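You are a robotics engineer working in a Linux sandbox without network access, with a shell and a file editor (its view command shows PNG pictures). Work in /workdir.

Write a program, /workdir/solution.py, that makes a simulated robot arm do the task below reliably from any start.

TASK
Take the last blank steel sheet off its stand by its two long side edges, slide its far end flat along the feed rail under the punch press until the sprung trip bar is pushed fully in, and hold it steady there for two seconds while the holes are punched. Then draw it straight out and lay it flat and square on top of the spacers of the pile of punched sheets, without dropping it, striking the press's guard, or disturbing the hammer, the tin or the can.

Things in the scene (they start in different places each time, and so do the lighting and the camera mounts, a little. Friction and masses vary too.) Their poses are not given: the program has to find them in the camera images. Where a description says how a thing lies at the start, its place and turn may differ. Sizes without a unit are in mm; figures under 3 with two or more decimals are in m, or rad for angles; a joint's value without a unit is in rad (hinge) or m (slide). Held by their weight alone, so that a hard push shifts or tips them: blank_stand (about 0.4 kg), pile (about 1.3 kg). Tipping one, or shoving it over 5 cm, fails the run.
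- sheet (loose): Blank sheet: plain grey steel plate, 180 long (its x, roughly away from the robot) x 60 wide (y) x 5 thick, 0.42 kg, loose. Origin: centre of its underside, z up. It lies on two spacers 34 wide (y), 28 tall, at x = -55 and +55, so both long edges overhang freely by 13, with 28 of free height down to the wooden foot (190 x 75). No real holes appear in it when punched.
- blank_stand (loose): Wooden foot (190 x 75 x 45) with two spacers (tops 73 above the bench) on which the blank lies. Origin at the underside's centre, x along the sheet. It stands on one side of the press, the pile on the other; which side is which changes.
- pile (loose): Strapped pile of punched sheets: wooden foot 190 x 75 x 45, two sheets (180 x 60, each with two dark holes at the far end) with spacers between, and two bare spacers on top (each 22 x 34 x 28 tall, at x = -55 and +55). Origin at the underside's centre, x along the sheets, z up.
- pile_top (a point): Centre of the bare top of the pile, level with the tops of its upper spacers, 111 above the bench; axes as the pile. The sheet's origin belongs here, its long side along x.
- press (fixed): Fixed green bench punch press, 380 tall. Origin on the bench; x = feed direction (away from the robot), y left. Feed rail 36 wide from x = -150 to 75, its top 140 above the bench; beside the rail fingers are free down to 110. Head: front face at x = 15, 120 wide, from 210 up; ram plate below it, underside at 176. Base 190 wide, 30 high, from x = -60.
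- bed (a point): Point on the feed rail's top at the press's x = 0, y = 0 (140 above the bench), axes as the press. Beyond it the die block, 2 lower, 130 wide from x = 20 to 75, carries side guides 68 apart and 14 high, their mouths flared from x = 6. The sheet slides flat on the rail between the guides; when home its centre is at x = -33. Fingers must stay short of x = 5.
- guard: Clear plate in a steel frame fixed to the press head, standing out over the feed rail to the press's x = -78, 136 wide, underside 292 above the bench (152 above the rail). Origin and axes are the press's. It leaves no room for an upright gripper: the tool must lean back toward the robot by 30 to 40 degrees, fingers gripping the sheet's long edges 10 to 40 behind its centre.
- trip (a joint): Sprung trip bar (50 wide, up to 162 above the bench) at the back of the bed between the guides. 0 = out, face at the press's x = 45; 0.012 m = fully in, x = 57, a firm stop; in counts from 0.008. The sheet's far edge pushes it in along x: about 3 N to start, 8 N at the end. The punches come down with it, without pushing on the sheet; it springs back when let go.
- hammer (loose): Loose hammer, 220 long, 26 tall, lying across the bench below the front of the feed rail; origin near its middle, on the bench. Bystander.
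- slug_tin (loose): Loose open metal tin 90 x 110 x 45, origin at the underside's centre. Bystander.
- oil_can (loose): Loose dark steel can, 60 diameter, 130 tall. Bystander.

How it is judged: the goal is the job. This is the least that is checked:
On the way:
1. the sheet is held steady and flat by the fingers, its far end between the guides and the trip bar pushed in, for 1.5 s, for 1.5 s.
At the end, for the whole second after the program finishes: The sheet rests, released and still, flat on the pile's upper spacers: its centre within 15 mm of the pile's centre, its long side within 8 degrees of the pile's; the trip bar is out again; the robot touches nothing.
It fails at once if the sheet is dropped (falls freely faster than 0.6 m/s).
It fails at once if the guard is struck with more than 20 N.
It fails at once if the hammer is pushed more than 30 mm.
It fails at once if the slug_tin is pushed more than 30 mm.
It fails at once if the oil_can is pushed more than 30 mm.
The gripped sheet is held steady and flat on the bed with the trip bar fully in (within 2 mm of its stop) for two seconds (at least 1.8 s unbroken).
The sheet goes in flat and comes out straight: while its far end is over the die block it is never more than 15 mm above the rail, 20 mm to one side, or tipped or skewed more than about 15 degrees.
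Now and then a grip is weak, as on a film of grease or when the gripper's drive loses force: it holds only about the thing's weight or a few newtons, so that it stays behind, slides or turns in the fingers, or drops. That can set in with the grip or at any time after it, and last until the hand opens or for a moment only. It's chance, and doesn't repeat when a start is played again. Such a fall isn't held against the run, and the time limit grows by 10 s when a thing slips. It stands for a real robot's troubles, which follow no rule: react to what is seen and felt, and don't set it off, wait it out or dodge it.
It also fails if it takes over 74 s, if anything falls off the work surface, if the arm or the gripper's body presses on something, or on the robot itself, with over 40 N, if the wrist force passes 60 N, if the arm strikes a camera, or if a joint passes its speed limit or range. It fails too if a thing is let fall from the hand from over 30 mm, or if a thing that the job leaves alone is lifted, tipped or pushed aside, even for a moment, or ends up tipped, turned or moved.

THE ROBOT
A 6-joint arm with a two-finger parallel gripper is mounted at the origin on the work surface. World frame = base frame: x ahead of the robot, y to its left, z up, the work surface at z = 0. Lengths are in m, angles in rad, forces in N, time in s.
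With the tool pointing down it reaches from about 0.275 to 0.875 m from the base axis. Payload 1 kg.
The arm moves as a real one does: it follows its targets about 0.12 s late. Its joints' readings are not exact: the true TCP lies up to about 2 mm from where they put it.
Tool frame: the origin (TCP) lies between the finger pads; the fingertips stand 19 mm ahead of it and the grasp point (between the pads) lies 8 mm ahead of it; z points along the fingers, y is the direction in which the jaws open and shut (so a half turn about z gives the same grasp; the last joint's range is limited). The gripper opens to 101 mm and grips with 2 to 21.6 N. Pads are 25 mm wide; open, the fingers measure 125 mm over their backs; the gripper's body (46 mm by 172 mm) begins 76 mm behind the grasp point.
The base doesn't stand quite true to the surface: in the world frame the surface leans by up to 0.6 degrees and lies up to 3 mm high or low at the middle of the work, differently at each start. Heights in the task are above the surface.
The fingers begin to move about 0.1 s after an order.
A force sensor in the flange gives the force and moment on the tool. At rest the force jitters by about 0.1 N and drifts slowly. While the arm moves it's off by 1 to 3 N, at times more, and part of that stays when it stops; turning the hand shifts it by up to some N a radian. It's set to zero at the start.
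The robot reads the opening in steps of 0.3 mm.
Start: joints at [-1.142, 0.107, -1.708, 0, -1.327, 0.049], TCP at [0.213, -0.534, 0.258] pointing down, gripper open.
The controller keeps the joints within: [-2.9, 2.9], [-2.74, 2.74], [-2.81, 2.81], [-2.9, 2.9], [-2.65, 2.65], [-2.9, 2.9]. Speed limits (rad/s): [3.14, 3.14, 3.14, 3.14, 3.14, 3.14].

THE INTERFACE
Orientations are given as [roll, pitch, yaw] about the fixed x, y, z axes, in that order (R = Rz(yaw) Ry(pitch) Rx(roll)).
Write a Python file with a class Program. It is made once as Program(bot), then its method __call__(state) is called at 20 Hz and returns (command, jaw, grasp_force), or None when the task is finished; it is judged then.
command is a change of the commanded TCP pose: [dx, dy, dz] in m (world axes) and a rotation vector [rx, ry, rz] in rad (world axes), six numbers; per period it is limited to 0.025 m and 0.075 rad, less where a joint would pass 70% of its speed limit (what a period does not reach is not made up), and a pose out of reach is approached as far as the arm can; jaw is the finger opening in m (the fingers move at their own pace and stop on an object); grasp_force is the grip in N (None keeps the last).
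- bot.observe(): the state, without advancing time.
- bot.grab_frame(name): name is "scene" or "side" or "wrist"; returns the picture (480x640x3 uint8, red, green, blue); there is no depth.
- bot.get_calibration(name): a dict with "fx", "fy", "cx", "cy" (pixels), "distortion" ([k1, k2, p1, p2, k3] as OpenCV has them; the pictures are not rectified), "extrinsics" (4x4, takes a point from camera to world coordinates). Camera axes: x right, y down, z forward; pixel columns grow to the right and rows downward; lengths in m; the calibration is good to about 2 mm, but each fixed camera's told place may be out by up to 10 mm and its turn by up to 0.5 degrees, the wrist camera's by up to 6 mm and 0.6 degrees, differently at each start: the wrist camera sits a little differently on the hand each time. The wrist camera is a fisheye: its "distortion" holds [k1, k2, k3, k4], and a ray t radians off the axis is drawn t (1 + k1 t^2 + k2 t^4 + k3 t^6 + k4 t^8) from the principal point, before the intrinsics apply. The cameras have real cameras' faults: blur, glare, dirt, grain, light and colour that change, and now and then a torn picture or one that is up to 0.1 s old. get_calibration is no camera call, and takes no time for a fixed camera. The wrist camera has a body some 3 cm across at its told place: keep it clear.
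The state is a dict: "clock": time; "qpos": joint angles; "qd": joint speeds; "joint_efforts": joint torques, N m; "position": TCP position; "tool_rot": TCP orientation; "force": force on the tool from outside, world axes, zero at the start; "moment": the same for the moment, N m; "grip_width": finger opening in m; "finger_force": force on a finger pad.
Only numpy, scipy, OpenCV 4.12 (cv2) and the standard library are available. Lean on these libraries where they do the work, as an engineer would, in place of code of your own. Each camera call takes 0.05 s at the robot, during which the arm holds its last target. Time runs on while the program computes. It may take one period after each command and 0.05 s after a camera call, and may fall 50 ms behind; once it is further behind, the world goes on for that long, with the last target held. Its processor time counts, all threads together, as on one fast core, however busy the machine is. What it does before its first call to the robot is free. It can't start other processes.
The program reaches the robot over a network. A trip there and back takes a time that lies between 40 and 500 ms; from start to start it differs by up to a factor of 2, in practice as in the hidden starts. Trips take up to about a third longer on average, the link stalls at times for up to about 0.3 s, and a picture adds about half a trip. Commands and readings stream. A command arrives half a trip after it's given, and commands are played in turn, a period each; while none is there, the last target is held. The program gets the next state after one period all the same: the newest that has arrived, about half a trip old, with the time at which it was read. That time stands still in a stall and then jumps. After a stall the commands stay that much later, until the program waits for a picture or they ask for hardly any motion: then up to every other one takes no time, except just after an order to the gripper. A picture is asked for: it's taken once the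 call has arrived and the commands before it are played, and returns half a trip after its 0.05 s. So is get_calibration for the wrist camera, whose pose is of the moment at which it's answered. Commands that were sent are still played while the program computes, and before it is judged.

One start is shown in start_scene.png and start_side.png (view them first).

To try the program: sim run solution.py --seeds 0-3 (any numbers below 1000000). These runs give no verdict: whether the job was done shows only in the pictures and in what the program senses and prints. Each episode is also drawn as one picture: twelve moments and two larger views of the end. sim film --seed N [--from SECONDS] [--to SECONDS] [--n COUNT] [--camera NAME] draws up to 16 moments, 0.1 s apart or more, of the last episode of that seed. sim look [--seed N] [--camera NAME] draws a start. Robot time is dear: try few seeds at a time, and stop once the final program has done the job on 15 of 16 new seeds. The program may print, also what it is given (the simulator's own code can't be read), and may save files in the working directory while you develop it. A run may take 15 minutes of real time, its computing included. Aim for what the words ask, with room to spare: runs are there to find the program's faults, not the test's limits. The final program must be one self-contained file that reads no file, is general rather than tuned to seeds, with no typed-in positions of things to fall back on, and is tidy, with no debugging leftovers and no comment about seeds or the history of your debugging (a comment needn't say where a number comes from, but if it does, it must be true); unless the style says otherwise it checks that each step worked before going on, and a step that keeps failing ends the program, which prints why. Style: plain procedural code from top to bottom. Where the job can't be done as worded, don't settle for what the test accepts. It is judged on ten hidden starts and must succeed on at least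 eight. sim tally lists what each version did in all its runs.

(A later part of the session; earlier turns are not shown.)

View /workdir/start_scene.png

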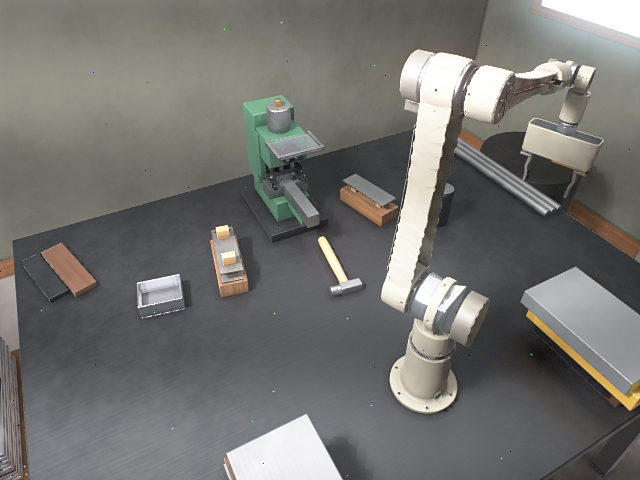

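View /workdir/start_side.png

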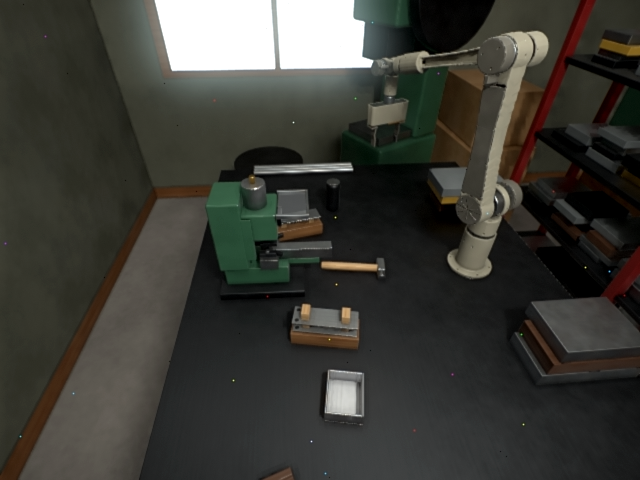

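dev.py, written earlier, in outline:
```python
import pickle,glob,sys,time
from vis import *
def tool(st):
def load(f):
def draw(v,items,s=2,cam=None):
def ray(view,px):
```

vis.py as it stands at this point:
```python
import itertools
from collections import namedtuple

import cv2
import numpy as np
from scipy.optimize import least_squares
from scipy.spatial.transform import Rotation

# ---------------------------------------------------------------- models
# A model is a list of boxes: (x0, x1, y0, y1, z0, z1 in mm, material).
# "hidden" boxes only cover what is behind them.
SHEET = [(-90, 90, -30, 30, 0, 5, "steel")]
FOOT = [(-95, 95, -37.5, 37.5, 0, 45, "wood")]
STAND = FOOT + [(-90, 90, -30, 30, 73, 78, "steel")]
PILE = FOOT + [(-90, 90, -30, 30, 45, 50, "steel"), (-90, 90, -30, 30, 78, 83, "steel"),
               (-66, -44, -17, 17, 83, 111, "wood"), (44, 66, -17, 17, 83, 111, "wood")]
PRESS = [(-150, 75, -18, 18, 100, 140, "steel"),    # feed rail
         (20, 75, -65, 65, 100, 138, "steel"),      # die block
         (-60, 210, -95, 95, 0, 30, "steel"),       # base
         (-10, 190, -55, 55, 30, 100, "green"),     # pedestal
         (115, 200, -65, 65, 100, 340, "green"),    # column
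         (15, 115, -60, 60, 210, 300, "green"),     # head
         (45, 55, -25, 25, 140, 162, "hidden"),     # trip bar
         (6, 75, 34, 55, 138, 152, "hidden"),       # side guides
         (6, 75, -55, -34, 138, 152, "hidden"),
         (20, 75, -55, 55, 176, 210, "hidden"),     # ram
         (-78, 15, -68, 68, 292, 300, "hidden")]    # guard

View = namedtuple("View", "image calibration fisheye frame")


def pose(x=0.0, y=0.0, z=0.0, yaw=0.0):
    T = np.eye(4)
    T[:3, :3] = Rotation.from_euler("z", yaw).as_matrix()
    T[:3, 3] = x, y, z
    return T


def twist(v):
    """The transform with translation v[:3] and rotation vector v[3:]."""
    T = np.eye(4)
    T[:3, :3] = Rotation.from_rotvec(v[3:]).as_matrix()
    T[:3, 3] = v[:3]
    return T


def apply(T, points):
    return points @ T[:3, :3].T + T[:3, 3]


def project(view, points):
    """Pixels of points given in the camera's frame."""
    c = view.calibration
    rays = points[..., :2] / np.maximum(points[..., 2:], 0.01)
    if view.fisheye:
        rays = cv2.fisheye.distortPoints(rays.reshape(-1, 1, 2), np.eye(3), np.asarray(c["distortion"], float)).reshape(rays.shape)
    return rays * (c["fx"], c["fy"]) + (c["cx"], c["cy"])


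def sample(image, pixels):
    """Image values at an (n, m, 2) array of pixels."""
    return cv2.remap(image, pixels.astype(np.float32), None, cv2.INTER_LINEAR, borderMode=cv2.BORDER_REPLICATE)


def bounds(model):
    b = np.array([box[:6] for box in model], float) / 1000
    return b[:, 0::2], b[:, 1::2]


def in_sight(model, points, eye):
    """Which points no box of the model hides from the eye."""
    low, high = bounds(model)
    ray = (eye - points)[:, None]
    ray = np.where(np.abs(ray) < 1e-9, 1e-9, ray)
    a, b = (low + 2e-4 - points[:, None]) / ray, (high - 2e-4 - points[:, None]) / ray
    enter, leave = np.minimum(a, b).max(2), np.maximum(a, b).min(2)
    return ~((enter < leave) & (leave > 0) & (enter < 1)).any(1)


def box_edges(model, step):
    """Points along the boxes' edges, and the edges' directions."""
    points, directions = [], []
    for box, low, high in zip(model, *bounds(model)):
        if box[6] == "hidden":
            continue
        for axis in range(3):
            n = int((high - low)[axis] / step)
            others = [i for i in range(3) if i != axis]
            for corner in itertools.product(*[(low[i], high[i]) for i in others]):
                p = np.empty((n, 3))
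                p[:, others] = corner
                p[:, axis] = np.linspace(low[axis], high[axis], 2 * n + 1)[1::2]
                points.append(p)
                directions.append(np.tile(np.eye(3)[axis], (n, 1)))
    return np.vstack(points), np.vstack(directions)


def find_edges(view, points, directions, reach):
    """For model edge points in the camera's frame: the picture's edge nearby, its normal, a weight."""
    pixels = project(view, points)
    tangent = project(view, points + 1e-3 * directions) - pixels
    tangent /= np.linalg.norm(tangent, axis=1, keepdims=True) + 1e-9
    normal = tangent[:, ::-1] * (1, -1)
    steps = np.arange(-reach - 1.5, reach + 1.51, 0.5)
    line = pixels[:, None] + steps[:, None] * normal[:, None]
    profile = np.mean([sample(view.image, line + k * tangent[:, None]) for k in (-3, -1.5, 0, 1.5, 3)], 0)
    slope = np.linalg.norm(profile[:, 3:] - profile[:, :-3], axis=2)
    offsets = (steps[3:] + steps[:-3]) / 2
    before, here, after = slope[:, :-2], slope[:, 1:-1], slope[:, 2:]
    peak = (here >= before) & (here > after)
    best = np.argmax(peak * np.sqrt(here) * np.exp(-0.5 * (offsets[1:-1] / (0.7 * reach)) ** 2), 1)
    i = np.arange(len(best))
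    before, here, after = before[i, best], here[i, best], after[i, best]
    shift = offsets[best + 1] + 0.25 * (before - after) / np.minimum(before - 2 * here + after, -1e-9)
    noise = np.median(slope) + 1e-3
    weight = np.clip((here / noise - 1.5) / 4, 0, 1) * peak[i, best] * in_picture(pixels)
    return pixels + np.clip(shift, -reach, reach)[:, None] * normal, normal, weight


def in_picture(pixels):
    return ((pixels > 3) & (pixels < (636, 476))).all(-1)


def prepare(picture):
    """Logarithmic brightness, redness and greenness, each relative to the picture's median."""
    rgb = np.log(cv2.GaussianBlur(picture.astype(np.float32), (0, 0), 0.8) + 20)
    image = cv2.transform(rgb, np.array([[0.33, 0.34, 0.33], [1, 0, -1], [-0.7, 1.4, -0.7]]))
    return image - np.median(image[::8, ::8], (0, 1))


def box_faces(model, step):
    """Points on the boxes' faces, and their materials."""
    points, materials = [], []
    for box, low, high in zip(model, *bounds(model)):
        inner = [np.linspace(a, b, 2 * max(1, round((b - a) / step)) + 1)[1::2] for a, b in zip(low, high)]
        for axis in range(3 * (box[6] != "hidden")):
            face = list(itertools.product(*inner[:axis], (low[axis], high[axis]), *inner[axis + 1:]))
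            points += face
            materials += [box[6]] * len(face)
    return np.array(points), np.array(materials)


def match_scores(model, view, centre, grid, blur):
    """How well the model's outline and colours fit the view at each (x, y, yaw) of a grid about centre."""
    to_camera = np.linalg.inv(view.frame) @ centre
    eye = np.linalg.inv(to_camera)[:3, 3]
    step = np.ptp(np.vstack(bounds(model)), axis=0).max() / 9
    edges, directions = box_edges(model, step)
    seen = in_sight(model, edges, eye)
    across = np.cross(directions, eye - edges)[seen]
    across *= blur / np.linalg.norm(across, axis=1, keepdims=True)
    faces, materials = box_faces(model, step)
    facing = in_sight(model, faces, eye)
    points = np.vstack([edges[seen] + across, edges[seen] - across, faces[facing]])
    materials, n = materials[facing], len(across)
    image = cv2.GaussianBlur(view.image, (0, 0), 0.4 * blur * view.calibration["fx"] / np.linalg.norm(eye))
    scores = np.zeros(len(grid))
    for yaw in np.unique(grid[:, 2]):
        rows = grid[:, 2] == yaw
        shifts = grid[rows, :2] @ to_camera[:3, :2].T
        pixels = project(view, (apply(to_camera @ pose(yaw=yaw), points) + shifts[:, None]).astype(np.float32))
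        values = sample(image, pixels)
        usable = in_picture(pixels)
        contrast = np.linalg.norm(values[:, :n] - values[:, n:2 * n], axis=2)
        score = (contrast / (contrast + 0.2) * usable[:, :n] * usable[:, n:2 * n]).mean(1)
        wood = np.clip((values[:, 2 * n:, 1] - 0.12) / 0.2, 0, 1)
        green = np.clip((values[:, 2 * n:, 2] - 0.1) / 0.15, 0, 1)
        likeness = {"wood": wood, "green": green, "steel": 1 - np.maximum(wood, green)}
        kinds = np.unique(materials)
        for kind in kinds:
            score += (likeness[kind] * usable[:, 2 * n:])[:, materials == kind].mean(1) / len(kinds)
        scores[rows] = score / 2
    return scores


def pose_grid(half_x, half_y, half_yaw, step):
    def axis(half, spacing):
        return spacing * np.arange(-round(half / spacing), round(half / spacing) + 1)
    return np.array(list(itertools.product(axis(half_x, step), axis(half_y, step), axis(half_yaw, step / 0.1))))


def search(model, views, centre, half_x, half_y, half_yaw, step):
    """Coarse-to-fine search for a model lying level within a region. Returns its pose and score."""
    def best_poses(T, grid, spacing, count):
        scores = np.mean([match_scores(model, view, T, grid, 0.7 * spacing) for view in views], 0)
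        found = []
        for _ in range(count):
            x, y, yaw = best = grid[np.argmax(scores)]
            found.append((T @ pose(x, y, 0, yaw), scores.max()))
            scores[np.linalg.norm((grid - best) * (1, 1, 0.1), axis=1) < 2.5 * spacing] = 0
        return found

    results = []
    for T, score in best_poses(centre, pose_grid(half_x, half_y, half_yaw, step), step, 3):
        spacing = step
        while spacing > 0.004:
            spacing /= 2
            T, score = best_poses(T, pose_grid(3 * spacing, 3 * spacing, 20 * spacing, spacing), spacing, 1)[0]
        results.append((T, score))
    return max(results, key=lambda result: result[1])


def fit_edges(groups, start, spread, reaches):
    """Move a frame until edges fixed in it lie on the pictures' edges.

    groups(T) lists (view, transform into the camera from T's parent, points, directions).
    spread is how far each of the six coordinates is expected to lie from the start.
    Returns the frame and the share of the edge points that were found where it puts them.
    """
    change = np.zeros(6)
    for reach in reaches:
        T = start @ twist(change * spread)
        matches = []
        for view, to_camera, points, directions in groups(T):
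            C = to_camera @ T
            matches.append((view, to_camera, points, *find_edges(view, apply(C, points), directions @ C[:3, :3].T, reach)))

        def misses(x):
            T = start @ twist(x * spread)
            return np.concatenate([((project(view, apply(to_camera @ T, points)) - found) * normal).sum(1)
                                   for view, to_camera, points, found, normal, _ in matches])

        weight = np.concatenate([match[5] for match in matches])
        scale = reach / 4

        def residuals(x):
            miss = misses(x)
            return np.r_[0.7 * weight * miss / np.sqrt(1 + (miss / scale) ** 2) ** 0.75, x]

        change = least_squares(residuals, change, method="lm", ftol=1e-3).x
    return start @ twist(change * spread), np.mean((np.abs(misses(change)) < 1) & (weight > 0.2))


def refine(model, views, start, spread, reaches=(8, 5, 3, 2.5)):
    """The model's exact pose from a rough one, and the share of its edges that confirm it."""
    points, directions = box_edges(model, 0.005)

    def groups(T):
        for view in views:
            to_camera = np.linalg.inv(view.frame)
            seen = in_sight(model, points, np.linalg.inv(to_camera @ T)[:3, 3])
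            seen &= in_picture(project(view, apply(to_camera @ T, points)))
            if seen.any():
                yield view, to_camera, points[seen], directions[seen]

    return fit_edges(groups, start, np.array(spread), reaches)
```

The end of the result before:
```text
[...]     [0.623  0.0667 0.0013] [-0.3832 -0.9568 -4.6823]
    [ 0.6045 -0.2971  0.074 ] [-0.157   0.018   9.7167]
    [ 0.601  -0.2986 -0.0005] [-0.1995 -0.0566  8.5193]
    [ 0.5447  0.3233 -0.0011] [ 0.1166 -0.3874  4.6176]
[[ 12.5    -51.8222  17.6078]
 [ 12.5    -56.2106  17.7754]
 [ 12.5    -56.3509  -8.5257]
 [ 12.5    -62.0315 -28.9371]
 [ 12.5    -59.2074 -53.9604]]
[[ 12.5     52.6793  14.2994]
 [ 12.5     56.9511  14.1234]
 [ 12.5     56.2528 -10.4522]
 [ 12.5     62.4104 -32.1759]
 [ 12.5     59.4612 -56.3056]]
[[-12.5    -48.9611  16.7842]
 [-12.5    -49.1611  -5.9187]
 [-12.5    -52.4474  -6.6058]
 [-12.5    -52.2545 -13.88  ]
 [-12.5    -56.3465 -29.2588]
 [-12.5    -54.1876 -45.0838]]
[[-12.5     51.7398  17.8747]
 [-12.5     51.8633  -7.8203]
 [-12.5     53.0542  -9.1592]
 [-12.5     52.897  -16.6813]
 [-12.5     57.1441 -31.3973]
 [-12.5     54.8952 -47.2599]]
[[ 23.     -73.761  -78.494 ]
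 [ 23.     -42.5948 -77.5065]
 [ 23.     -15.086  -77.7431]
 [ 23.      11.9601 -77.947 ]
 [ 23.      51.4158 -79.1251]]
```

```bash
cd /workdir; cat > t8.py <<'E'
from dev import *
from scipy.sparse import lil_matrix
res=pickle.load(open('data/bundle.pkl','rb'))
SP=[.01,.01,.004,.006,.006,.1]
def fk(q):
    T=np.eye(4)
    for ax,t in (([0,0,q[0]],[0,0,.2654]),([0,q[1],0],[0,.0126,.4095]),([0,-q[2],0],[0,0,.5468]),([0,0,q[3]],[0,-.0408,0]),([0,-q[4],0],[0,0,.2831]),([0,0,q[5]+np.pi],[0,0,0])):
        T=T@twist(np.r_[0,0,0,ax])@pose(*t)
    return T
H0=np.array([(12.5,1.9,17),(12.5,6,17),(12.5,6,-9),(12.5,12,-30),(12.5,9,-55),(-12.5,2.3,-8),(-12.5,2.3,-15),(-12.5,6.4,-30),(-12.5,4.2,-46),(23,0,-78)])/1e3
SEG=[(0,1),(1,2),(2,3),(3,4),(5,6),(6,7),(7,8)]
def hand(H,w):
    P=[];D=[]
    for s in (-1,1):
        if s<0 and w<.04: continue
        Q=H*(1,s,1)+(0,s*w/2,0)
        for a,b in SEG:
            n=3 if a in(0,5) else 10
            t=np.linspace(.2,.8,n)[:,None] if n==3 else np.linspace(.1,.9,n)[:,None];P.append(Q[a]+(Q[b]-Q[a])*t);D.append(np.tile((Q[b]-Q[a])/np.linalg.norm(Q[b]-Q[a]),(n,1)))
    y=np.linspace(-.065,.04,20)[:,None];P.append(H[9]*(1,0,1)+y*(0,1,0));D.append(np.tile([0,1.,0],(20,1)))
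    return np.vstack(P),np.vstack(D)
models=[PRESS,SHEET,FOOT+[(-90,90,-30,30,73,78,'hidden')],PILE]
S=[]
for f,(M,Ts) in res.items():
    W=[v for v in load(f) if v['cam']=='wrist']
    for v in W: v['pre']=tool(v['st'])@np.linalg.inv(fk(v['st']['qpos']))
    S.append(dict(W=W,Ts=Ts,M=M))
ssp=np.r_[[.003]*3,[.005]*3,[.002]*6,np.tile(SP,4)];gsp=np.r_[np.tile([.002,.003,.004],10),[.01]*6,.003,.003,.01]
ns=len(ssp);ng=len(gsp);x=np.zeros(ng+ns*len(S))
for k,s in enumerate(S): x[ng+ns*k:ng+ns*k+3]=(M0[:3,:3].T@(s['M'][:3,3]-M0[:3,3]))/.003
def frames(g,y,s):
    y=y*ssp;g=g*gsp;M=M0@twist(y[:6])
    cams=[np.linalg.inv(v['pre']@fk(v['st']['qpos']+y[6:12]+g[30:36])@M) for v in s['W']]
    return H0+g[:30].reshape(-1,3),M,cams,[T@twist(y[12+6*i:18+6*i]) for i,T in enumerate(s['Ts'])]
def vw(v,g):
    g=g*gsp;c=dict(v['k']);c['fx']*=1+g[36]*FREE;c['fy']*=1+g[37]*FREE;c['distortion']=c['distortion']+[g[38]*FREE,0,0,0];return v['view']._replace(calibration=c)
FREE=int(sys.argv[1])
for reach in (10,8,5,3,2.5):
    for k,s in enumerate(S):
        H,M,cams,Ts=frames(x[:ng],x[ng+ns*k:ng+ns*k+ns],s);ms=[];hs=[]
        for i,m in enumerate(models):
            p,d=box_edges(m,.008)
            for j,v in enumerate(s['W'][:8]):
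                if j==0: continue
                C=cams[j]@Ts[i];ok=in_sight(m,p,np.linalg.inv(C)[:3,3])&in_picture(project(v['view'],apply(C,p)))
                if ok.sum()>10: ms.append((i,j,p[ok],*find_edges(vw(v,x[:ng]),apply(C,p[ok]),d[ok]@C[:3,:3].T,reach)))
        for j,v in enumerate(s['W']):
            p,d=hand(H,v['st']['grip_width']);C=np.linalg.inv(M);hs.append(find_edges(vw(v,x[:ng]),apply(C,p),d@C[:3,:3].T,reach))
        s['ms']=ms;s['hs']=hs;s['w']=np.concatenate([m[5] for m in ms]+[h[2] for h in hs])
    def miss(g,y,s):
        H,M,cams,Ts=frames(g,y,s);C=np.linalg.inv(M);vs=[vw(v,g) for v in s['W']]
        return np.concatenate([((project(vs[j],apply(cams[j]@Ts[i],p))-fo)*n).sum(1) for i,j,p,fo,n,_ in s['ms']]+[((project(vv,apply(C,hand(H,v['st']['grip_width'])[0]))-h[0])*h[1]).sum(1) for v,vv,h in zip(s['W'],vs,s['hs'])])
    def r(z,s):
        m=miss(z[:ng],z[ng:],s);return .5*s['w']*m/(1+(m/(reach/4))**2)**.375
    for it in range(3):
        A=np.eye(len(x));b=-x.copy()
        for k,s in enumerate(S):
            idx=np.r_[:ng,ng+ns*k:ng+ns*k+ns];z=x[idx];r0=r(z,s);J=np.array([(r(z+1e-4*e,s)-r0)/1e-4 for e in np.eye(len(z))]).T
            A[np.ix_(idx,idx)]+=J.T@J;b[idx]-=J.T@r0
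        x+=.8*np.linalg.solve(A,b)
g=x[:ng]*gsp;print((H0+g[:30].reshape(-1,3))*1e3,'dq',g[30:36]*1e3,'intr',g[36:])
for k,s in enumerate(S):
    y=x[ng+ns*k:ng+ns*k+ns];H,M,cams,Ts=frames(x[:ng],y,s);m=miss(x[:ng],y,s);nh=sum(len(h[2]) for h in s['hs'])
    print('mount',(M[:3,3]-M0[:3,3])*1e3,np.degrees(y[3:6]*ssp[3:6]),'dq',(y*ssp)[6:12]*1e3,'med',np.median(abs(m[:-nh])[s['w'][:-nh]>.5]),np.median(abs(m[-nh:])[s['w'][-nh:]>.5]))
    for T in Ts: print('   ',T[:3,3],np.degrees(Rotation.from_matrix(T[:3,:3]).as_rotvec()))
E
python3 t8.py 0 > o0 & python3 t8.py 1 >o1; wait; cat o0 o1
```

```text
[[ 12.514    1.8664  17.2686]
 [ 12.044    7.5393  18.515 ]
 [ 12.0657   7.4809  -8.4955]
 [ 12.0011  13.0864 -28.5665]
 [ 11.7418  10.6448 -55.2788]
 [-12.3181   2.7765  -8.0074]
 [-12.7131   2.9986 -14.7571]
 [-12.5969   6.8078 -30.0928]
 [-12.409    4.701  -46.0836]
 [ 23.3168   0.     -77.6579]] dq [-1.3549  8.416   6.5913  5.3001  0.3209 12.1976] intr [0. 0. 0.]
mount [ 3.1038 -0.0581  0.2454] [-0.0629 -0.1495 -0.1438] dq [-0.0452 -0.0439 -0.3815 -0.129  -0.4071 -0.7544] med 0.3145701578174546 0.25017748346659874
    [ 0.6544  0.0273 -0.0021] [ 0.091  -0.2878  2.3101]
    [0.6041 0.2333 0.0726] [-0.1147 -0.234   3.1081]
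    [ 0.6053  0.2331 -0.0019] [-0.1982 -0.0218  3.1806]
    [ 0.6189 -0.2288 -0.0028] [-0.0717 -0.1767  8.1643]
mount [ 1.4584 -2.2889  2.3586] [0.1408 0.3387 0.3431] dq [-0.1911  0.258  -0.1694  0.2762 -0.0313 -0.4555] med 0.3448069533640247 0.19063490262942773
    [ 0.6216 -0.0315  0.002 ] [ 0.4214 -0.4543 -7.6416]
    [ 0.5728 -0.2777  0.0739] [ 0.0256 -0.0725  5.2499]
    [ 0.5787 -0.2778  0.0013] [ 0.0451 -0.0105  3.8007]
    [0.6056 0.2848 0.0043] [  0.2826  -0.0534 -12.4832]
mount [0.5999 4.1859 1.5161] [0.169  0.0749 0.2188] dq [-0.0084 -0.1968  0.6176  0.5609 -0.0571  0.3501] med 0.36694654218131084 0.20753796779530542
    [ 0.5825  0.0535 -0.0013] [ 0.0058 -0.1403  7.2131]
    [ 0.614  -0.297   0.0725] [-0.0208  0.1049  3.7197]
    [ 0.6105 -0.2967 -0.0011] [-0.004   0.115   4.7852]
    [ 0.5023  0.281  -0.0004] [0.1647 0.1031 0.968 ]
mount [0.9887 1.8852 0.0924] [0.243  0.2434 0.1256] dq [ 0.1276  0.2983  0.1264 -0.5344  0.4593  1.3427] med 0.5143788880660441 0.3340916408033695
    [0.6244 0.0664 0.0018] [-0.2076 -1.1501 -4.6132]
    [ 0.605  -0.2994  0.075 ] [-0.1667  0.0049  9.6845]
    [ 0.6022 -0.3006 -0.0001] [-0.2246 -0.105   8.5647]
    [0.5456 0.3238 0.0004] [ 0.2916 -0.4738  4.643 ]
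[[ 12.5265   1.8645  17.2992]
 [ 12.0582   7.5164  18.5422]
 [ 12.0874   7.4723  -8.4783]
 [ 12.0422  13.0718 -28.5932]
 [ 11.8058  10.6516 -55.2627]
 [-12.3184   2.7851  -8.0096]
 [-12.7134   3.0113 -14.7371]
 [-12.5775   6.8171 -30.1282]
 [-12.3615   4.7126 -46.0944]
 [ 23.2538   0.     -77.6998]] dq [-1.3741  8.2218  6.6099  5.324   0.2305 12.3177] intr [ 0.0017  0.0017 -0.0023]
mount [ 3.1607 -0.0622  0.076 ] [-0.0562 -0.1457 -0.1404] dq [-0.038  -0.0635 -0.3329 -0.1818 -0.3689 -0.8004] med 0.3014380962200483 0.25550735133206776
    [ 0.6546  0.0273 -0.002 ] [ 0.0928 -0.3023  2.2955]
    [0.6043 0.2333 0.0725] [-0.1127 -0.2334  3.1031]
    [ 0.6056  0.2331 -0.0022] [-0.1915 -0.0325  3.1739]
    [ 0.619  -0.2288 -0.0028] [-0.0735 -0.1759  8.1594]
mount [ 1.5287 -2.2691  2.17  ] [0.1421 0.3258 0.3414] dq [-0.1975  0.2918 -0.2469  0.2781  0.0008 -0.4023] med 0.3368982760111656 0.19057795409750136
    [ 0.6217 -0.0314  0.002 ] [ 0.4322 -0.449  -7.6518]
    [ 0.5727 -0.2776  0.0739] [ 0.0256 -0.0724  5.2401]
    [ 0.5788 -0.2777  0.001 ] [ 0.0433 -0.0102  3.7963]
    [0.6057 0.2848 0.0042] [  0.279   -0.0571 -12.4993]
mount [0.6629 4.1834 1.3079] [0.177  0.0759 0.2205] dq [-0.0065 -0.2054  0.6532  0.5093 -0.0852  0.4405] med 0.36468729932533817 0.19572641417077188
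    [ 0.5824  0.0535 -0.0012] [ 0.0188 -0.1175  7.1912]
    [ 0.614  -0.297   0.0725] [-0.0211  0.1057  3.7051]
    [ 0.6105 -0.2967 -0.0011] [-0.0044  0.115   4.7954]
    [ 0.5025  0.281  -0.0004] [0.1641 0.1008 0.9505]
mount [ 1.0514  1.8364 -0.09  ] [0.2312 0.2576 0.1071] dq [ 0.1246  0.2848  0.12   -0.431   0.4136  1.2499] med 0.5180531403925281 0.348480943250521
    [0.6243 0.0664 0.0017] [-0.2091 -1.1298 -4.5943]
    [ 0.605  -0.2993  0.075 ] [-0.1667  0.0078  9.6749]
    [ 0.6021 -0.3005 -0.0001] [-0.224  -0.104   8.5754]
    [0.5455 0.3236 0.0003] [ 0.2842 -0.483   4.6397]
```

```bash
cd /workdir; cat > t9.py <<'E'
from dev import *
def fk(q):
    T=np.eye(4)
    for ax,t in (([0,0,q[0]],[0,0,.2654]),([0,q[1],0],[0,.0126,.4095]),([0,-q[2],0],[0,0,.5468]),([0,0,q[3]],[0,-.0408,0]),([0,-q[4],0],[0,0,.2831]),([0,0,q[5]+np.pi],[0,0,0])):
        T=T@twist(np.r_[0,0,0,ax])@pose(*t)
    return T
def ik(T,q):
    def f(q):
        E=np.linalg.inv(T)@fk(q);return np.r_[E[:3,3],Rotation.from_matrix(E[:3,:3]).as_rotvec()]
    return least_squares(f,q,method='lm').x
def H(x,y,z,yaw,lean):
    T=pose(x,y,z);T[:3,:3]=Rotation.from_euler('xyz',[180,-lean,yaw],degrees=True).as_matrix();return T
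for lean in (27,40):
 for x,y,yaw in ((.48,-.2,-14),(.64,-.2,-14),(.64,-.2,-8),(.64,.2,14),(.64,.33,14),(.64,-.33,14),(.5,.33,-14),(.66,-.3,-14)):
    q=np.array([np.arctan2(y,x),-.3,-2.2,0,-.8,0]);o=[]
    for z in (.2,.16,.12,.08): q=ik(H(x,y,z,yaw,lean),q);o.append(q)
    print(lean,x,y,yaw,q,'max dq per 40mm',np.abs(np.diff(o,axis=0)).max().round(2))
E
python3 t9.py
```

```text
27 0.48 -0.2 -14 [-0.373  -0.0854 -2.3198  0.1363 -0.4429 -0.2381] max dq per 40mm 0.1
27 0.64 -0.2 -14 [-0.2647  0.2588 -1.9561  0.021  -0.4557 -0.0371] max dq per 40mm 0.08
27 0.64 -0.2 -8 [-0.2903  0.2626 -1.9417  0.1495 -0.4751 -0.2676] max dq per 40mm 0.08
27 0.64 0.2 14 [ 0.3682  0.2588 -1.9672 -0.1291 -0.4507  0.2267] max dq per 40mm 0.08
27 0.64 0.33 14 [ 0.5698  0.3698 -1.8371 -0.3049 -0.5047  0.561 ] max dq per 40mm 0.07
27 0.64 -0.33 14 [-0.5746  0.4384 -1.6851  0.508  -0.7501 -1.1481] max dq per 40mm 0.06
27 0.5 0.33 -14 [ 0.8051  0.2125 -2.0575 -0.6331 -0.728   1.4994] max dq per 40mm 0.07
27 0.66 -0.3 -14 [-0.4193  0.3767 -1.7935  0.1621 -0.5119 -0.2978] max dq per 40mm 0.07
40 0.48 -0.2 -14 [-0.411  -0.1453 -2.4276  0.5703 -0.1989 -0.6894] max dq per 40mm 0.22
40 0.64 -0.2 -14 [-0.2674  0.2085 -2.0955  0.1062 -0.1404 -0.1229] max dq per 40mm 0.08
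40 0.64 -0.2 -8 [-0.3187  0.214  -2.0559  0.5684 -0.2144 -0.6957] max dq per 40mm 0.16
40 0.64 0.2 14 [ 0.3618  0.2077 -2.1523 -0.7164 -0.115   0.8033] max dq per 40mm 0.3
40 0.64 0.33 14 [ 0.5681  0.3205 -2.0244 -1.0337 -0.2403  1.2724] max dq per 40mm 0.23
40 0.64 -0.33 14 [-0.658   0.4218 -1.765   0.9064 -0.6954 -1.5456] max dq per 40mm 0.08
40 0.5 0.33 -14 [ 0.8733  0.2184 -2.1542 -1.0513 -0.7285  1.9215] max dq per 40mm 0.1
40 0.66 -0.3 -14 [-0.4465  0.3265 -1.9145  0.5526 -0.2484 -0.6945] max dq per 40mm 0.13
```

```bash
cd /workdir; cat > job.py <<'E'


# ---------------------------------------------------------------- moving
class Failure(Exception):
    """A step that cannot be made to work."""


def hand_pose(state):
    T = pose(*state["position"])
    T[:3, :3] = Rotation.from_euler("xyz", state["tool_rot"]).as_matrix()
    return T


def difference(A, B):
    """The command that takes pose A to pose B."""
    return np.r_[B[:3, 3] - A[:3, 3], Rotation.from_matrix(B[:3, :3] @ A[:3, :3].T).as_rotvec()]


def shifted(T, change):
    moved = twist(np.r_[0, 0, 0, change[3:]]) @ T
    moved[:3, 3] = T[:3, 3] + change[:3]
    return moved


def raised(T, height):
    return pose(z=height) @ T


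def gap(A, B):
    """Distance and angle between two poses."""
    return np.linalg.norm(difference(A, B).reshape(2, 3), axis=1)


def step_to(arm, T):
    command = difference(arm.target, T)
    arm.target = T
    yield command


def wait(arm, seconds):
    for _ in range(round(seconds / PERIOD)):
        yield np.zeros(6)


def settle(arm):
    """Wait until the arm has reached its target, or has come to rest short of it."""
    for periods in range(30):
        yield np.zeros(6)
        arrived = gap(hand_pose(arm.state), arm.target)[0] < 0.001
        if np.abs(arm.state["qd"]).max() < 0.015 and periods >= (3 if arrived else 12):
            return


def glide(arm, waypoints, speed):
    """Pass along the waypoints, with the corners rounded and a gentle start and stop."""
    start = arm.target
    corners = np.array([difference(start, T) for T in [start, *waypoints]])
    legs = np.linalg.norm(np.diff(corners, axis=0).reshape(-1, 2, 3), axis=2)
    times = np.r_[0, np.cumsum((legs / (speed, TURN_SPEED)).max(1) + 1e-6)]
    ramp = int(np.clip(10 * np.sqrt(times[-1]), 2, 8))
    clock = np.arange(-ramp / 2, times[-1] / PERIOD + ramp / 2 + 1) * PERIOD
    path = np.array([np.interp(clock, times, column) for column in corners.T]).T
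    for change in convolve1d(path, np.hanning(ramp + 3)[1:-1] / np.hanning(ramp + 3).sum(), axis=0, mode="nearest"):
        yield from step_to(arm, shifted(start, change))
    yield from step_to(arm, waypoints[-1])


def move(arm, *waypoints, speed=SPEED):
    """Move through free space and make sure of having arrived."""
    for _ in range(3):
        yield from glide(arm, waypoints, speed)
        yield from settle(arm)
        distance, angle = gap(hand_pose(arm.state), arm.target)
        if distance < 0.0015 and angle < 0.006:
            return
        if np.linalg.norm(arm.state["force"]) > 25:
            raise Failure("the hand has run into something")
        arm.target, waypoints = hand_pose(arm.state), waypoints[-1:]
    raise Failure("the arm does not reach its target")


def felt(arm, count=2):
    """The force on the hand, averaged over the latest readings."""
    return np.mean(list(arm.forces)[-count:], 0)


def creep(arm, direction, distance, speed, stop):
    """Advance slowly, pausing while no fresh readings come. Returns whether stop() ended it."""
    while distance > 0:
        if stop():
            return True
        length = min(speed * PERIOD, distance) if arm.fresh else 0.0
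        distance -= length
        yield from step_to(arm, pose(*direction * length) @ arm.target)
    yield from settle(arm)
    return stop()


def set_jaw(arm, opening):
    """Open or close the fingers and wait until they stand."""
    arm.jaw = opening
    before = arm.state["grip_width"]
    for periods in range(40):
        yield np.zeros(6)
        width = arm.state["grip_width"]
        standing = arm.fresh and abs(width - before) < 0.0005
        if abs(width - opening) < 0.002 or (standing and periods > (6 if arm.state["finger_force"] > 1 else 16)):
            return
        before = width


def holding(arm):
    return abs(arm.state["grip_width"] - SHEET_WIDTH) < 0.004


# ---------------------------------------------------------------- looking
def fixed_view(arm, name):
    calibration = arm.bot.get_calibration(name)
    c = calibration
    matrix = np.array([[c["fx"], 0, c["cx"]], [0, c["fy"], c["cy"]], [0, 0, 1]])
    picture = cv2.undistort(cv2.medianBlur(arm.bot.grab_frame(name), 3), matrix, np.asarray(c["distortion"], float))
    return View(prepare(picture), calibration, False, np.asarray(c["extrinsics"]))


def wrist_view(arm):
    picture = arm.bot.grab_frame("wrist")
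    arm.state = arm.bot.observe()
    return View(prepare(picture), arm.calibration, True, hand_pose(arm.state) @ arm.mount)


def calibrate_mount(arm, views):
    """Correct the wrist camera's place on the hand by the outline of the open fingers."""
    lines = [BODY_EDGE / 1000]
    for side, outline in itertools.product((-1, 1), FINGER_OUTLINES):
        corners = (outline / 1000 + (0, arm.state["grip_width"] / 2, 0)) * (1, side, 1)
        lines += zip(corners[:-1], corners[1:])
    points, directions = [], []
    for a, b in lines:
        length = np.linalg.norm(b - a)
        along = np.linspace(0.1, 0.9, int(np.clip(length / 0.002, 3, 20)))[:, None]
        points.append(a + along * (b - a))
        directions.append(np.tile((b - a) / length, (len(along), 1)))
    points, directions = np.vstack(points), np.vstack(directions)

    # The fitted frame is the hand as the camera sees it, with its origin put at the camera.
    told = arm.mount
    to_told = np.linalg.inv(told)
    groups = [(view, np.eye(4), apply(to_told, points), directions @ to_told[:3, :3].T) for view in views]
    spread = np.array([0.004] * 3 + [0.006] * 3)
    starts = [told[:3, :3].T @ (0, y, 0) for y in (-0.004, 0, 0.004)]
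    fits = [fit_edges(lambda T: groups, pose(*start), spread, (16, 9, 5, 3, 2.5)) for start in starts]
    correction, share = max(fits, key=lambda fit: fit[1])
    log("mount", (told @ np.linalg.inv(correction) - told)[:3, 3] * 1e3, [round(f[1], 2) for f in fits])
    if share < 0.3:
        raise Failure("the fingers are not seen in the wrist camera")
    arm.mount = told @ np.linalg.inv(correction)
    return [view._replace(frame=view.frame @ np.linalg.inv(correction)) for view in views]


def level(T):
    """The upright frame with the same origin and heading."""
    return pose(*T[:3, 3], np.arctan2(T[1, 0], T[0, 0]))


def grip_pose(sheet, behind, lean):
    """The TCP pose that holds the sheet's edges some way behind its centre, leaning back."""
    turn = twist(np.r_[0, 0, 0, 0, -lean, 0]) @ twist(np.r_[0, 0, 0, np.pi, 0, 0])
    return sheet @ pose(-behind, 0, SHEET_THICKNESS / 2) @ turn @ pose(z=-GRASP_AHEAD)


def survey(arm):
    """Find the press, the sheet on its stand and the top of the pile."""
    for _ in range(3):
        fixed = [fixed_view(arm, name) for name in ("scene", "side")]
        press, score = search(PRESS, fixed, pose(MID_REACH), 0.2, 0.25, 0.45, 0.024)
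        log("coarse press", press[:3, 3], score)
        if score > 0.4:
            break
    else:
        raise Failure("the press is not found")

    views = []
    for x, y, z in ((-0.19, -0.24, 0.22), (-0.18, 0, 0.21), (-0.19, 0.24, 0.22)):
        spot = pose(*press[:3, 3]) @ pose(x, y, z) if y else press @ pose(x, y, z)
        yield from move(arm, grip_pose(spot, 0, SURVEY_LEAN), speed=FAST)
        if not views:
            arm.calibration = arm.bot.get_calibration("wrist")
            arm.mount = np.linalg.inv(hand_pose(arm.bot.observe())) @ arm.calibration["extrinsics"]
        views.append([wrist_view(arm), wrist_view(arm)])
    views = calibrate_mount(arm, sum(views, []))
    return locate(press, fixed, views)


def locate(press, fixed, views):
    right, middle, left = views[:2], views[2:4], views[4:]
    press, score = search(PRESS, middle[:1], press, 0.036, 0.03, 0.12, 0.006)
    press, share = refine(PRESS, middle, press, ON_BENCH)
    log("press", press[:3, 3], Rotation.from_matrix(press[:3, :3]).as_rotvec(degrees=True), score, share)
    if share < 0.2:
        raise Failure("the press is not seen clearly")

    sides = []
    for sign, near in ((-1, right), (1, left)):
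        region = pose(*press[:3, 3]) @ pose(-0.04, sign * 0.28)
        rough, score = search(PILE, near[:1], region, 0.14, 0.14, 0.5, 0.012)
        as_pile, share = refine(PILE, near, rough, ON_BENCH)
        spacers = refine(PILE_SPACERS, near + middle, as_pile, STAYING, (3,))[1]
        log("side", sign, as_pile[:3, 3], score, share, "spacers", spacers)
        sides.append((spacers, as_pile, share, near))
    (_, stand, _, near), (_, pile, pile_share, _) = sorted(sides, key=lambda side: side[0])
    stand, score = search(STAND, near[:1], level(stand), 0.036, 0.024, 0.12, 0.006)
    sheet, sheet_share = refine(SHEET, near, stand @ pose(z=STAND_HEIGHT), ON_BENCH)
    log("sheet", sheet[:3, 3], Rotation.from_matrix(sheet[:3, :3]).as_rotvec(degrees=True), score, sheet_share)
    if min(sheet_share, pile_share) < 0.25:
        raise Failure("the blank sheet or the pile is not found")
    return press, level(sheet), level(pile @ pose(z=PILE_HEIGHT))


def see_sheet(arm, expected, half_x=0.012):
    """The sheet's pose where it lies on a support near the expected place, or None."""
    for _ in range(3):
        view = wrist_view(arm)
        rough, score = search(SHEET, [view], expected, half_x, 0.012, 0.12, 0.006)
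        sheet, share = refine(SHEET, [view], rough, ON_SUPPORT, (5, 3, 2.5))
        log("see", difference(expected, sheet) * 1e3, score, share)
        if share > 0.3:
            return sheet
    return None


def sheet_in_hand(arm, behind, lean):
    """The held sheet's pose in the TCP frame, or None if it is not seen there."""
    for _ in range(2):
        view = wrist_view(arm)
        hand = hand_pose(arm.state)
        expected = hand @ np.linalg.inv(grip_pose(np.eye(4), behind, lean))
        sheet, share = refine(SHEET, [view], expected, IN_HAND)
        log("in hand", np.linalg.inv(expected)[:3] @ sheet[:, 3] * 1e3, Rotation.from_matrix((np.linalg.inv(expected) @ sheet)[:3, :3]).as_rotvec(degrees=True), share)
        if share > 0.3:
            return np.linalg.inv(hand) @ sheet
    return None


# ---------------------------------------------------------------- the job
def take_hold(arm, sheet, behind, lean):
    """With the open fingers beside the sheet, line them up on it and close them."""
    yield from move(arm, grip_pose(sheet, behind, lean), speed=SLOW)
    seen = see_sheet(arm, sheet)
    if seen is None:
        raise Failure("the sheet is not between the fingers")
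    yield from move(arm, grip_pose(level(seen), behind, lean), speed=SLOW)
    yield from set_jaw(arm, 0.0)
    log("grip", arm.state["grip_width"], arm.state["finger_force"], arm.state["force"])
    if not holding(arm):
        raise Failure("the fingers did not close on the sheet's edges")
    return level(seen)


def set_down(arm, place):
    held = sheet_in_hand(arm, 0, CARRY_LEAN)
    yield from move(arm, raised(grip_pose(place, 0, CARRY_LEAN), 0.005), speed=SLOW)
    yield from wait(arm, 0.15)
    free = felt(arm, 4)
    touched = yield from creep(arm, -UP, 0.010, 0.006, lambda: (felt(arm) - free)[2] > 3)
    log("touch", touched, (arm.target - grip_pose(place, 0, CARRY_LEAN))[2, 3] * 1e3, felt(arm) - free)
    yield from set_jaw(arm, OPEN)


def do_job(arm):
    press, sheet, pile = yield from survey(arm)
    press = level(press)
    rest = press @ pose(REST_X, 0, RAIL_HEIGHT)
    above_rail = raised(grip_pose(rest, 0, CARRY_LEAN), CLEARANCE)

    def beside_rail(T):
        side = np.sign((np.linalg.inv(press) @ T)[1, 3])
        return raised(grip_pose(rest @ pose(0, side * 0.15), 0, CARRY_LEAN), CLEARANCE)

    grip = grip_pose(sheet, 0, CARRY_LEAN)
    via = [raised(grip_pose(rest @ pose(-0.06, y), 0, SURVEY_LEAN), 0.07) for y in (0.15, -0.15)] if (np.linalg.inv(press) @ sheet)[1, 3] < 0 else []
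    yield from glide(arm, via + [raised(grip, 0.07)], FAST)
    sheet = yield from take_hold(arm, sheet, 0, CARRY_LEAN)
    sheet_in_hand(arm, 0, CARRY_LEAN)
    yield from move(arm, raised(arm.target, 0.012), speed=SLOW)
    sheet_in_hand(arm, 0, CARRY_LEAN)
    yield from move(arm, raised(arm.target, 0.04), beside_rail(sheet), above_rail)
    yield from set_down(arm, rest)
    sheet = see_sheet(arm, rest)
    sheet = yield from take_hold(arm, level(sheet), FEED_BEHIND, FEED_LEAN)
    held = sheet_in_hand(arm, FEED_BEHIND, FEED_LEAN)
    view = wrist_view(arm)
    near, share = refine(PRESS + [(REST_X * 1e3 - 90, REST_X * 1e3 + 90, -32, 32, 140, 146, "hidden")], [view], press, ON_SUPPORT)
    log("press again", difference(press, near) * 1e3, share)
    press = level(near)
    start = arm.target
    on_rail = np.linalg.inv(press) @ hand_pose(arm.state) @ held
    log("on rail", on_rail[:3, 3] * 1e3)
    home = grip_pose(press @ pose(HOME_X, 0, on_rail[2, 3]), FEED_BEHIND, FEED_LEAN)
    home[2, 3] = start[2, 3]
    feed = press[:3, 0]
    log("feed", felt(arm, 4))
    yield from move(arm, pose(*-0.016 * feed) @ home, speed=0.06)
    yield from wait(arm, 0.15)
    free = felt(arm, 4)
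    log("creep", free)
    pushed = lambda: (free - felt(arm)) @ feed > 13
    if not (yield from creep(arm, feed, 0.018, 0.006, pushed)):
        log("no stop")
    log("stop", difference(home, arm.target)[:3] @ feed * 1e3)
    yield from wait(arm, 1.2)
    wrist_view(arm)
    arm.bot.grab_frame("side")
    yield from wait(arm, 1.2)
    log("back")
    yield from move(arm, grip_pose(press @ pose(REST_X, 0, sheet[2, 3]), FEED_BEHIND, FEED_LEAN), speed=0.08)
    yield from set_jaw(arm, OPEN)
    sheet = see_sheet(arm, rest)
    sheet = yield from take_hold(arm, level(sheet), 0, CARRY_LEAN)
    yield from move(arm, raised(arm.target, 0.012), speed=SLOW)
    sheet_in_hand(arm, 0, CARRY_LEAN)
    yield from move(arm, above_rail, beside_rail(pile), raised(grip_pose(pile, 0, CARRY_LEAN), CLEARANCE))
    yield from set_down(arm, pile)
    yield from move(arm, raised(arm.target @ pose(z=-0.04), 0.03))
    see_sheet(arm, pile)


class Program:
    def __init__(self, bot):
        self.arm = SimpleNamespace(bot=bot, state=None, fresh=True, forces=deque(maxlen=8),
                                   target=None, jaw=OPEN, calibration=None, mount=None)
        self.steps = do_job(self.arm)

    def __call__(self, state):
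        arm = self.arm
        if arm.state is None:
            arm.target = hand_pose(state)
        arm.fresh = arm.state is None or state["clock"] > arm.state["clock"]
        arm.state = state
        if arm.fresh:
            arm.forces.append(state["force"])
        try:
            return next(self.steps), arm.jaw, GRIP_FORCE
        except StopIteration:
            return None
        except Failure as failure:
            print(f"Stopped: {failure}.")
            return None
E
python3 - <<'E'
s=open('vis.py').read()
s=s.replace("from collections import namedtuple\n","from collections import deque, namedtuple\nfrom types import SimpleNamespace\n").replace("from scipy.optimize","from scipy.ndimage import convolve1d\nfrom scipy.optimize")
s=s.replace('''# ---------------------------------------------------------------- models''','''PERIOD = 0.05
UP = np.array([0.0, 0.0, 1.0])
MID_REACH = 0.6
FAST, SPEED, SLOW, TURN_SPEED = 0.35, 0.22, 0.09, 0.8
OPEN, GRIP_FORCE, GRASP_AHEAD = 0.101, 21.6, 0.008
SHEET_WIDTH, SHEET_THICKNESS = 0.060, 0.005
STAND_HEIGHT, PILE_HEIGHT, RAIL_HEIGHT = 0.073, 0.111, 0.140
REST_X, HOME_X = -0.115, -0.033
CLEARANCE = 0.03
SURVEY_LEAN, CARRY_LEAN, FEED_LEAN = np.radians([35, 27, 39.5])
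FEED_BEHIND = 0.039
ON_BENCH = (0.01, 0.01, 0.004, 0.008, 0.008, 0.1)
ON_SUPPORT = (0.005, 0.005, 0.002, 0.008, 0.006, 0.05)
IN_HAND = (0.005, 0.002, 0.005, 0.01, 0.05, 0.02)
STAYING = (0.0005, 0.0005, 0.0005, 0.001, 0.001, 0.001)

# ---------------------------------------------------------------- models''')
s=s.replace('''PRESS = [''','''PILE_SPACERS = PILE[3:] + [(-90, 90, -30, 30, 78, 83, "hidden")]
PRESS = [''')
s=s.replace('''View = named''','''# The hand's outline as the wrist camera sees it, in the tool frame (mm); a finger's y counts from its pad.
FINGER_OUTLINES = [np.array([(12.5, 1.9, 17.3), (12.0, 7.5, 18.5), (12.1, 7.5, -8.5), (12.0, 13.1, -28.6), (11.7, 10.6, -55.3)]),
                   np.array([(-12.3, 2.8, -8.0), (-12.7, 3.0, -14.8), (-12.6, 6.8, -30.1), (-12.4, 4.7, -46.1)])]
BODY_EDGE = np.array([(23.3, -75, -77.7), (23.3, 50, -77.7)])

View = named''')
s=s.replace("points, directions = box_edges(model, 0.005)","points, directions = box_edges(model, 0.004)")
open('vis.py','w').write(s)
E
cat > rec.py <<'E'

import pickle as _pk, time as _tm
np.set_printoptions(precision=3, suppress=True, linewidth=200)
_REC = dict(views=[], log=[], msgs=[]); _NOW = [0]
def log(*a):
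    a = [round(float(x), 3) if isinstance(x, (float, np.floating)) else x for x in a]
    print('%.2f' % _NOW[0], *a); _REC['msgs'].append((_NOW[0], a))
class _Bot:
    def __init__(s, b): s.b = b; s.k = {}
    def observe(s): return s.b.observe()
    def get_calibration(s, n): s.k[n] = s.b.get_calibration(n); return s.k[n]
    def grab_frame(s, n):
        im = s.b.grab_frame(n); _REC['views'].append(dict(cam=n, im=im, st=s.b.observe(), k=s.k[n], mount=s.arm.mount)); return im
_P = Program
class Program(_P):
    def __init__(s, bot):
        b = _Bot(bot); _P.__init__(s, b); b.arm = s.arm
    def __call__(s, st):
        _NOW[0] = st['clock']
        try: r = _P.__call__(s, st)
        except Exception:
            import traceback; print(traceback.format_exc()); r = None
        _REC['log'].append((st, s.arm.target.copy(), s.arm.jaw))
        if r is None or (st['clock'] > 72 and not _REC.get('saved')):
            _REC['saved'] = 1
            n = 'data/r_%d.pkl' % int(_tm.time() * 100); _pk.dump(_REC, open(n, 'wb')); print('saved', n)
        if r is not None and 'fault' in globals(): r = fault(s, st, r)
        return r
E
cat vis.py job.py rec.py > try.py
cat > t10.py <<'E'
from dev import *
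import importlib; T=importlib.import_module('try')
from types import SimpleNamespace
for f in sorted(glob.glob('data/p1_*')):
    V=load(f);W=[v for v in V if v['cam']=='wrist'];t=time.process_time()
    arm=SimpleNamespace(mount=M0.copy(),state=W[0]['st'])
    vs=T.calibrate_mount(arm,[T.View(*W[i]['view']) for i in (2,2,4,4,6,6)]);print(time.process_time()-t)
    P,s=search(PRESS,[V[0]['view'],V[1]['view']],pose(.6,0),.2,.25,.45,.024)
    T.locate(P,None,vs);print(time.process_time()-t)
E
python3 t10.py
```

```text
0.00 mount [ 2.76   0.262 -0.038] [np.float64(0.75), np.float64(0.74), np.float64(0.74)]
0.27655337599999985
0.00 press [ 0.654  0.029 -0.001] [ 0.127 -0.284  2.959] 0.358 0.471
0.00 side -1 [ 0.618 -0.226 -0.004] 0.671 0.512 spacers 0.215
0.00 side 1 [ 0.626  0.235 -0.003] 0.574 0.321 spacers 0.101
0.00 sheet [0.608 0.234 0.074] [-0.053 -0.138  3.829] 0.747 0.596
1.482998876
0.00 mount [ 1.408 -2.31   2.352] [np.float64(0.37), np.float64(0.7), np.float64(0.7)]
0.304130743
0.00 press [ 0.623 -0.032  0.003] [ 0.128 -0.74  -6.913] 0.401 0.411
0.00 side -1 [ 0.584 -0.284  0.   ] 0.518 0.233 spacers 0.218
0.00 side 1 [0.606 0.284 0.006] 0.639 0.456 spacers 0.276
0.00 sheet [ 0.572 -0.277  0.073] [ 0.004 -0.017  5.906] 0.634 0.459
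1.589618893
0.00 mount [0.65  4.157 1.456] [np.float64(0.59), np.float64(0.59), np.float64(0.33)]
0.2867508049999996
0.00 press [ 0.58   0.052 -0.002] [-0.59   0.389  7.78 ] 0.441 0.373
0.00 side -1 [ 0.631 -0.303 -0.002] 0.569 0.236 spacers 0.137
0.00 side 1 [ 0.502  0.279 -0.   ] 0.786 0.54 spacers 0.197
0.00 sheet [ 0.613 -0.295  0.07 ] [-0.015  0.052  4.651] 0.769 0.525
1.5810759769999994
0.00 mount [-2.33  -0.053  3.072] [np.float64(0.45), np.float64(0.86), np.float64(0.52)]
0.29885992699999964
0.00 press [ 0.622  0.067 -0.002] [-1.022 -1.22  -4.178] 0.428 0.454
0.00 side -1 [ 0.622 -0.308 -0.01 ] 0.562 0.23 spacers 0.15
0.00 side 1 [ 0.542  0.324 -0.001] 0.73 0.557 spacers 0.312
0.00 sheet [ 0.606 -0.296  0.065] [ 0.038 -0.256 10.79 ] 0.76 0.65
1.5802325159999997
```

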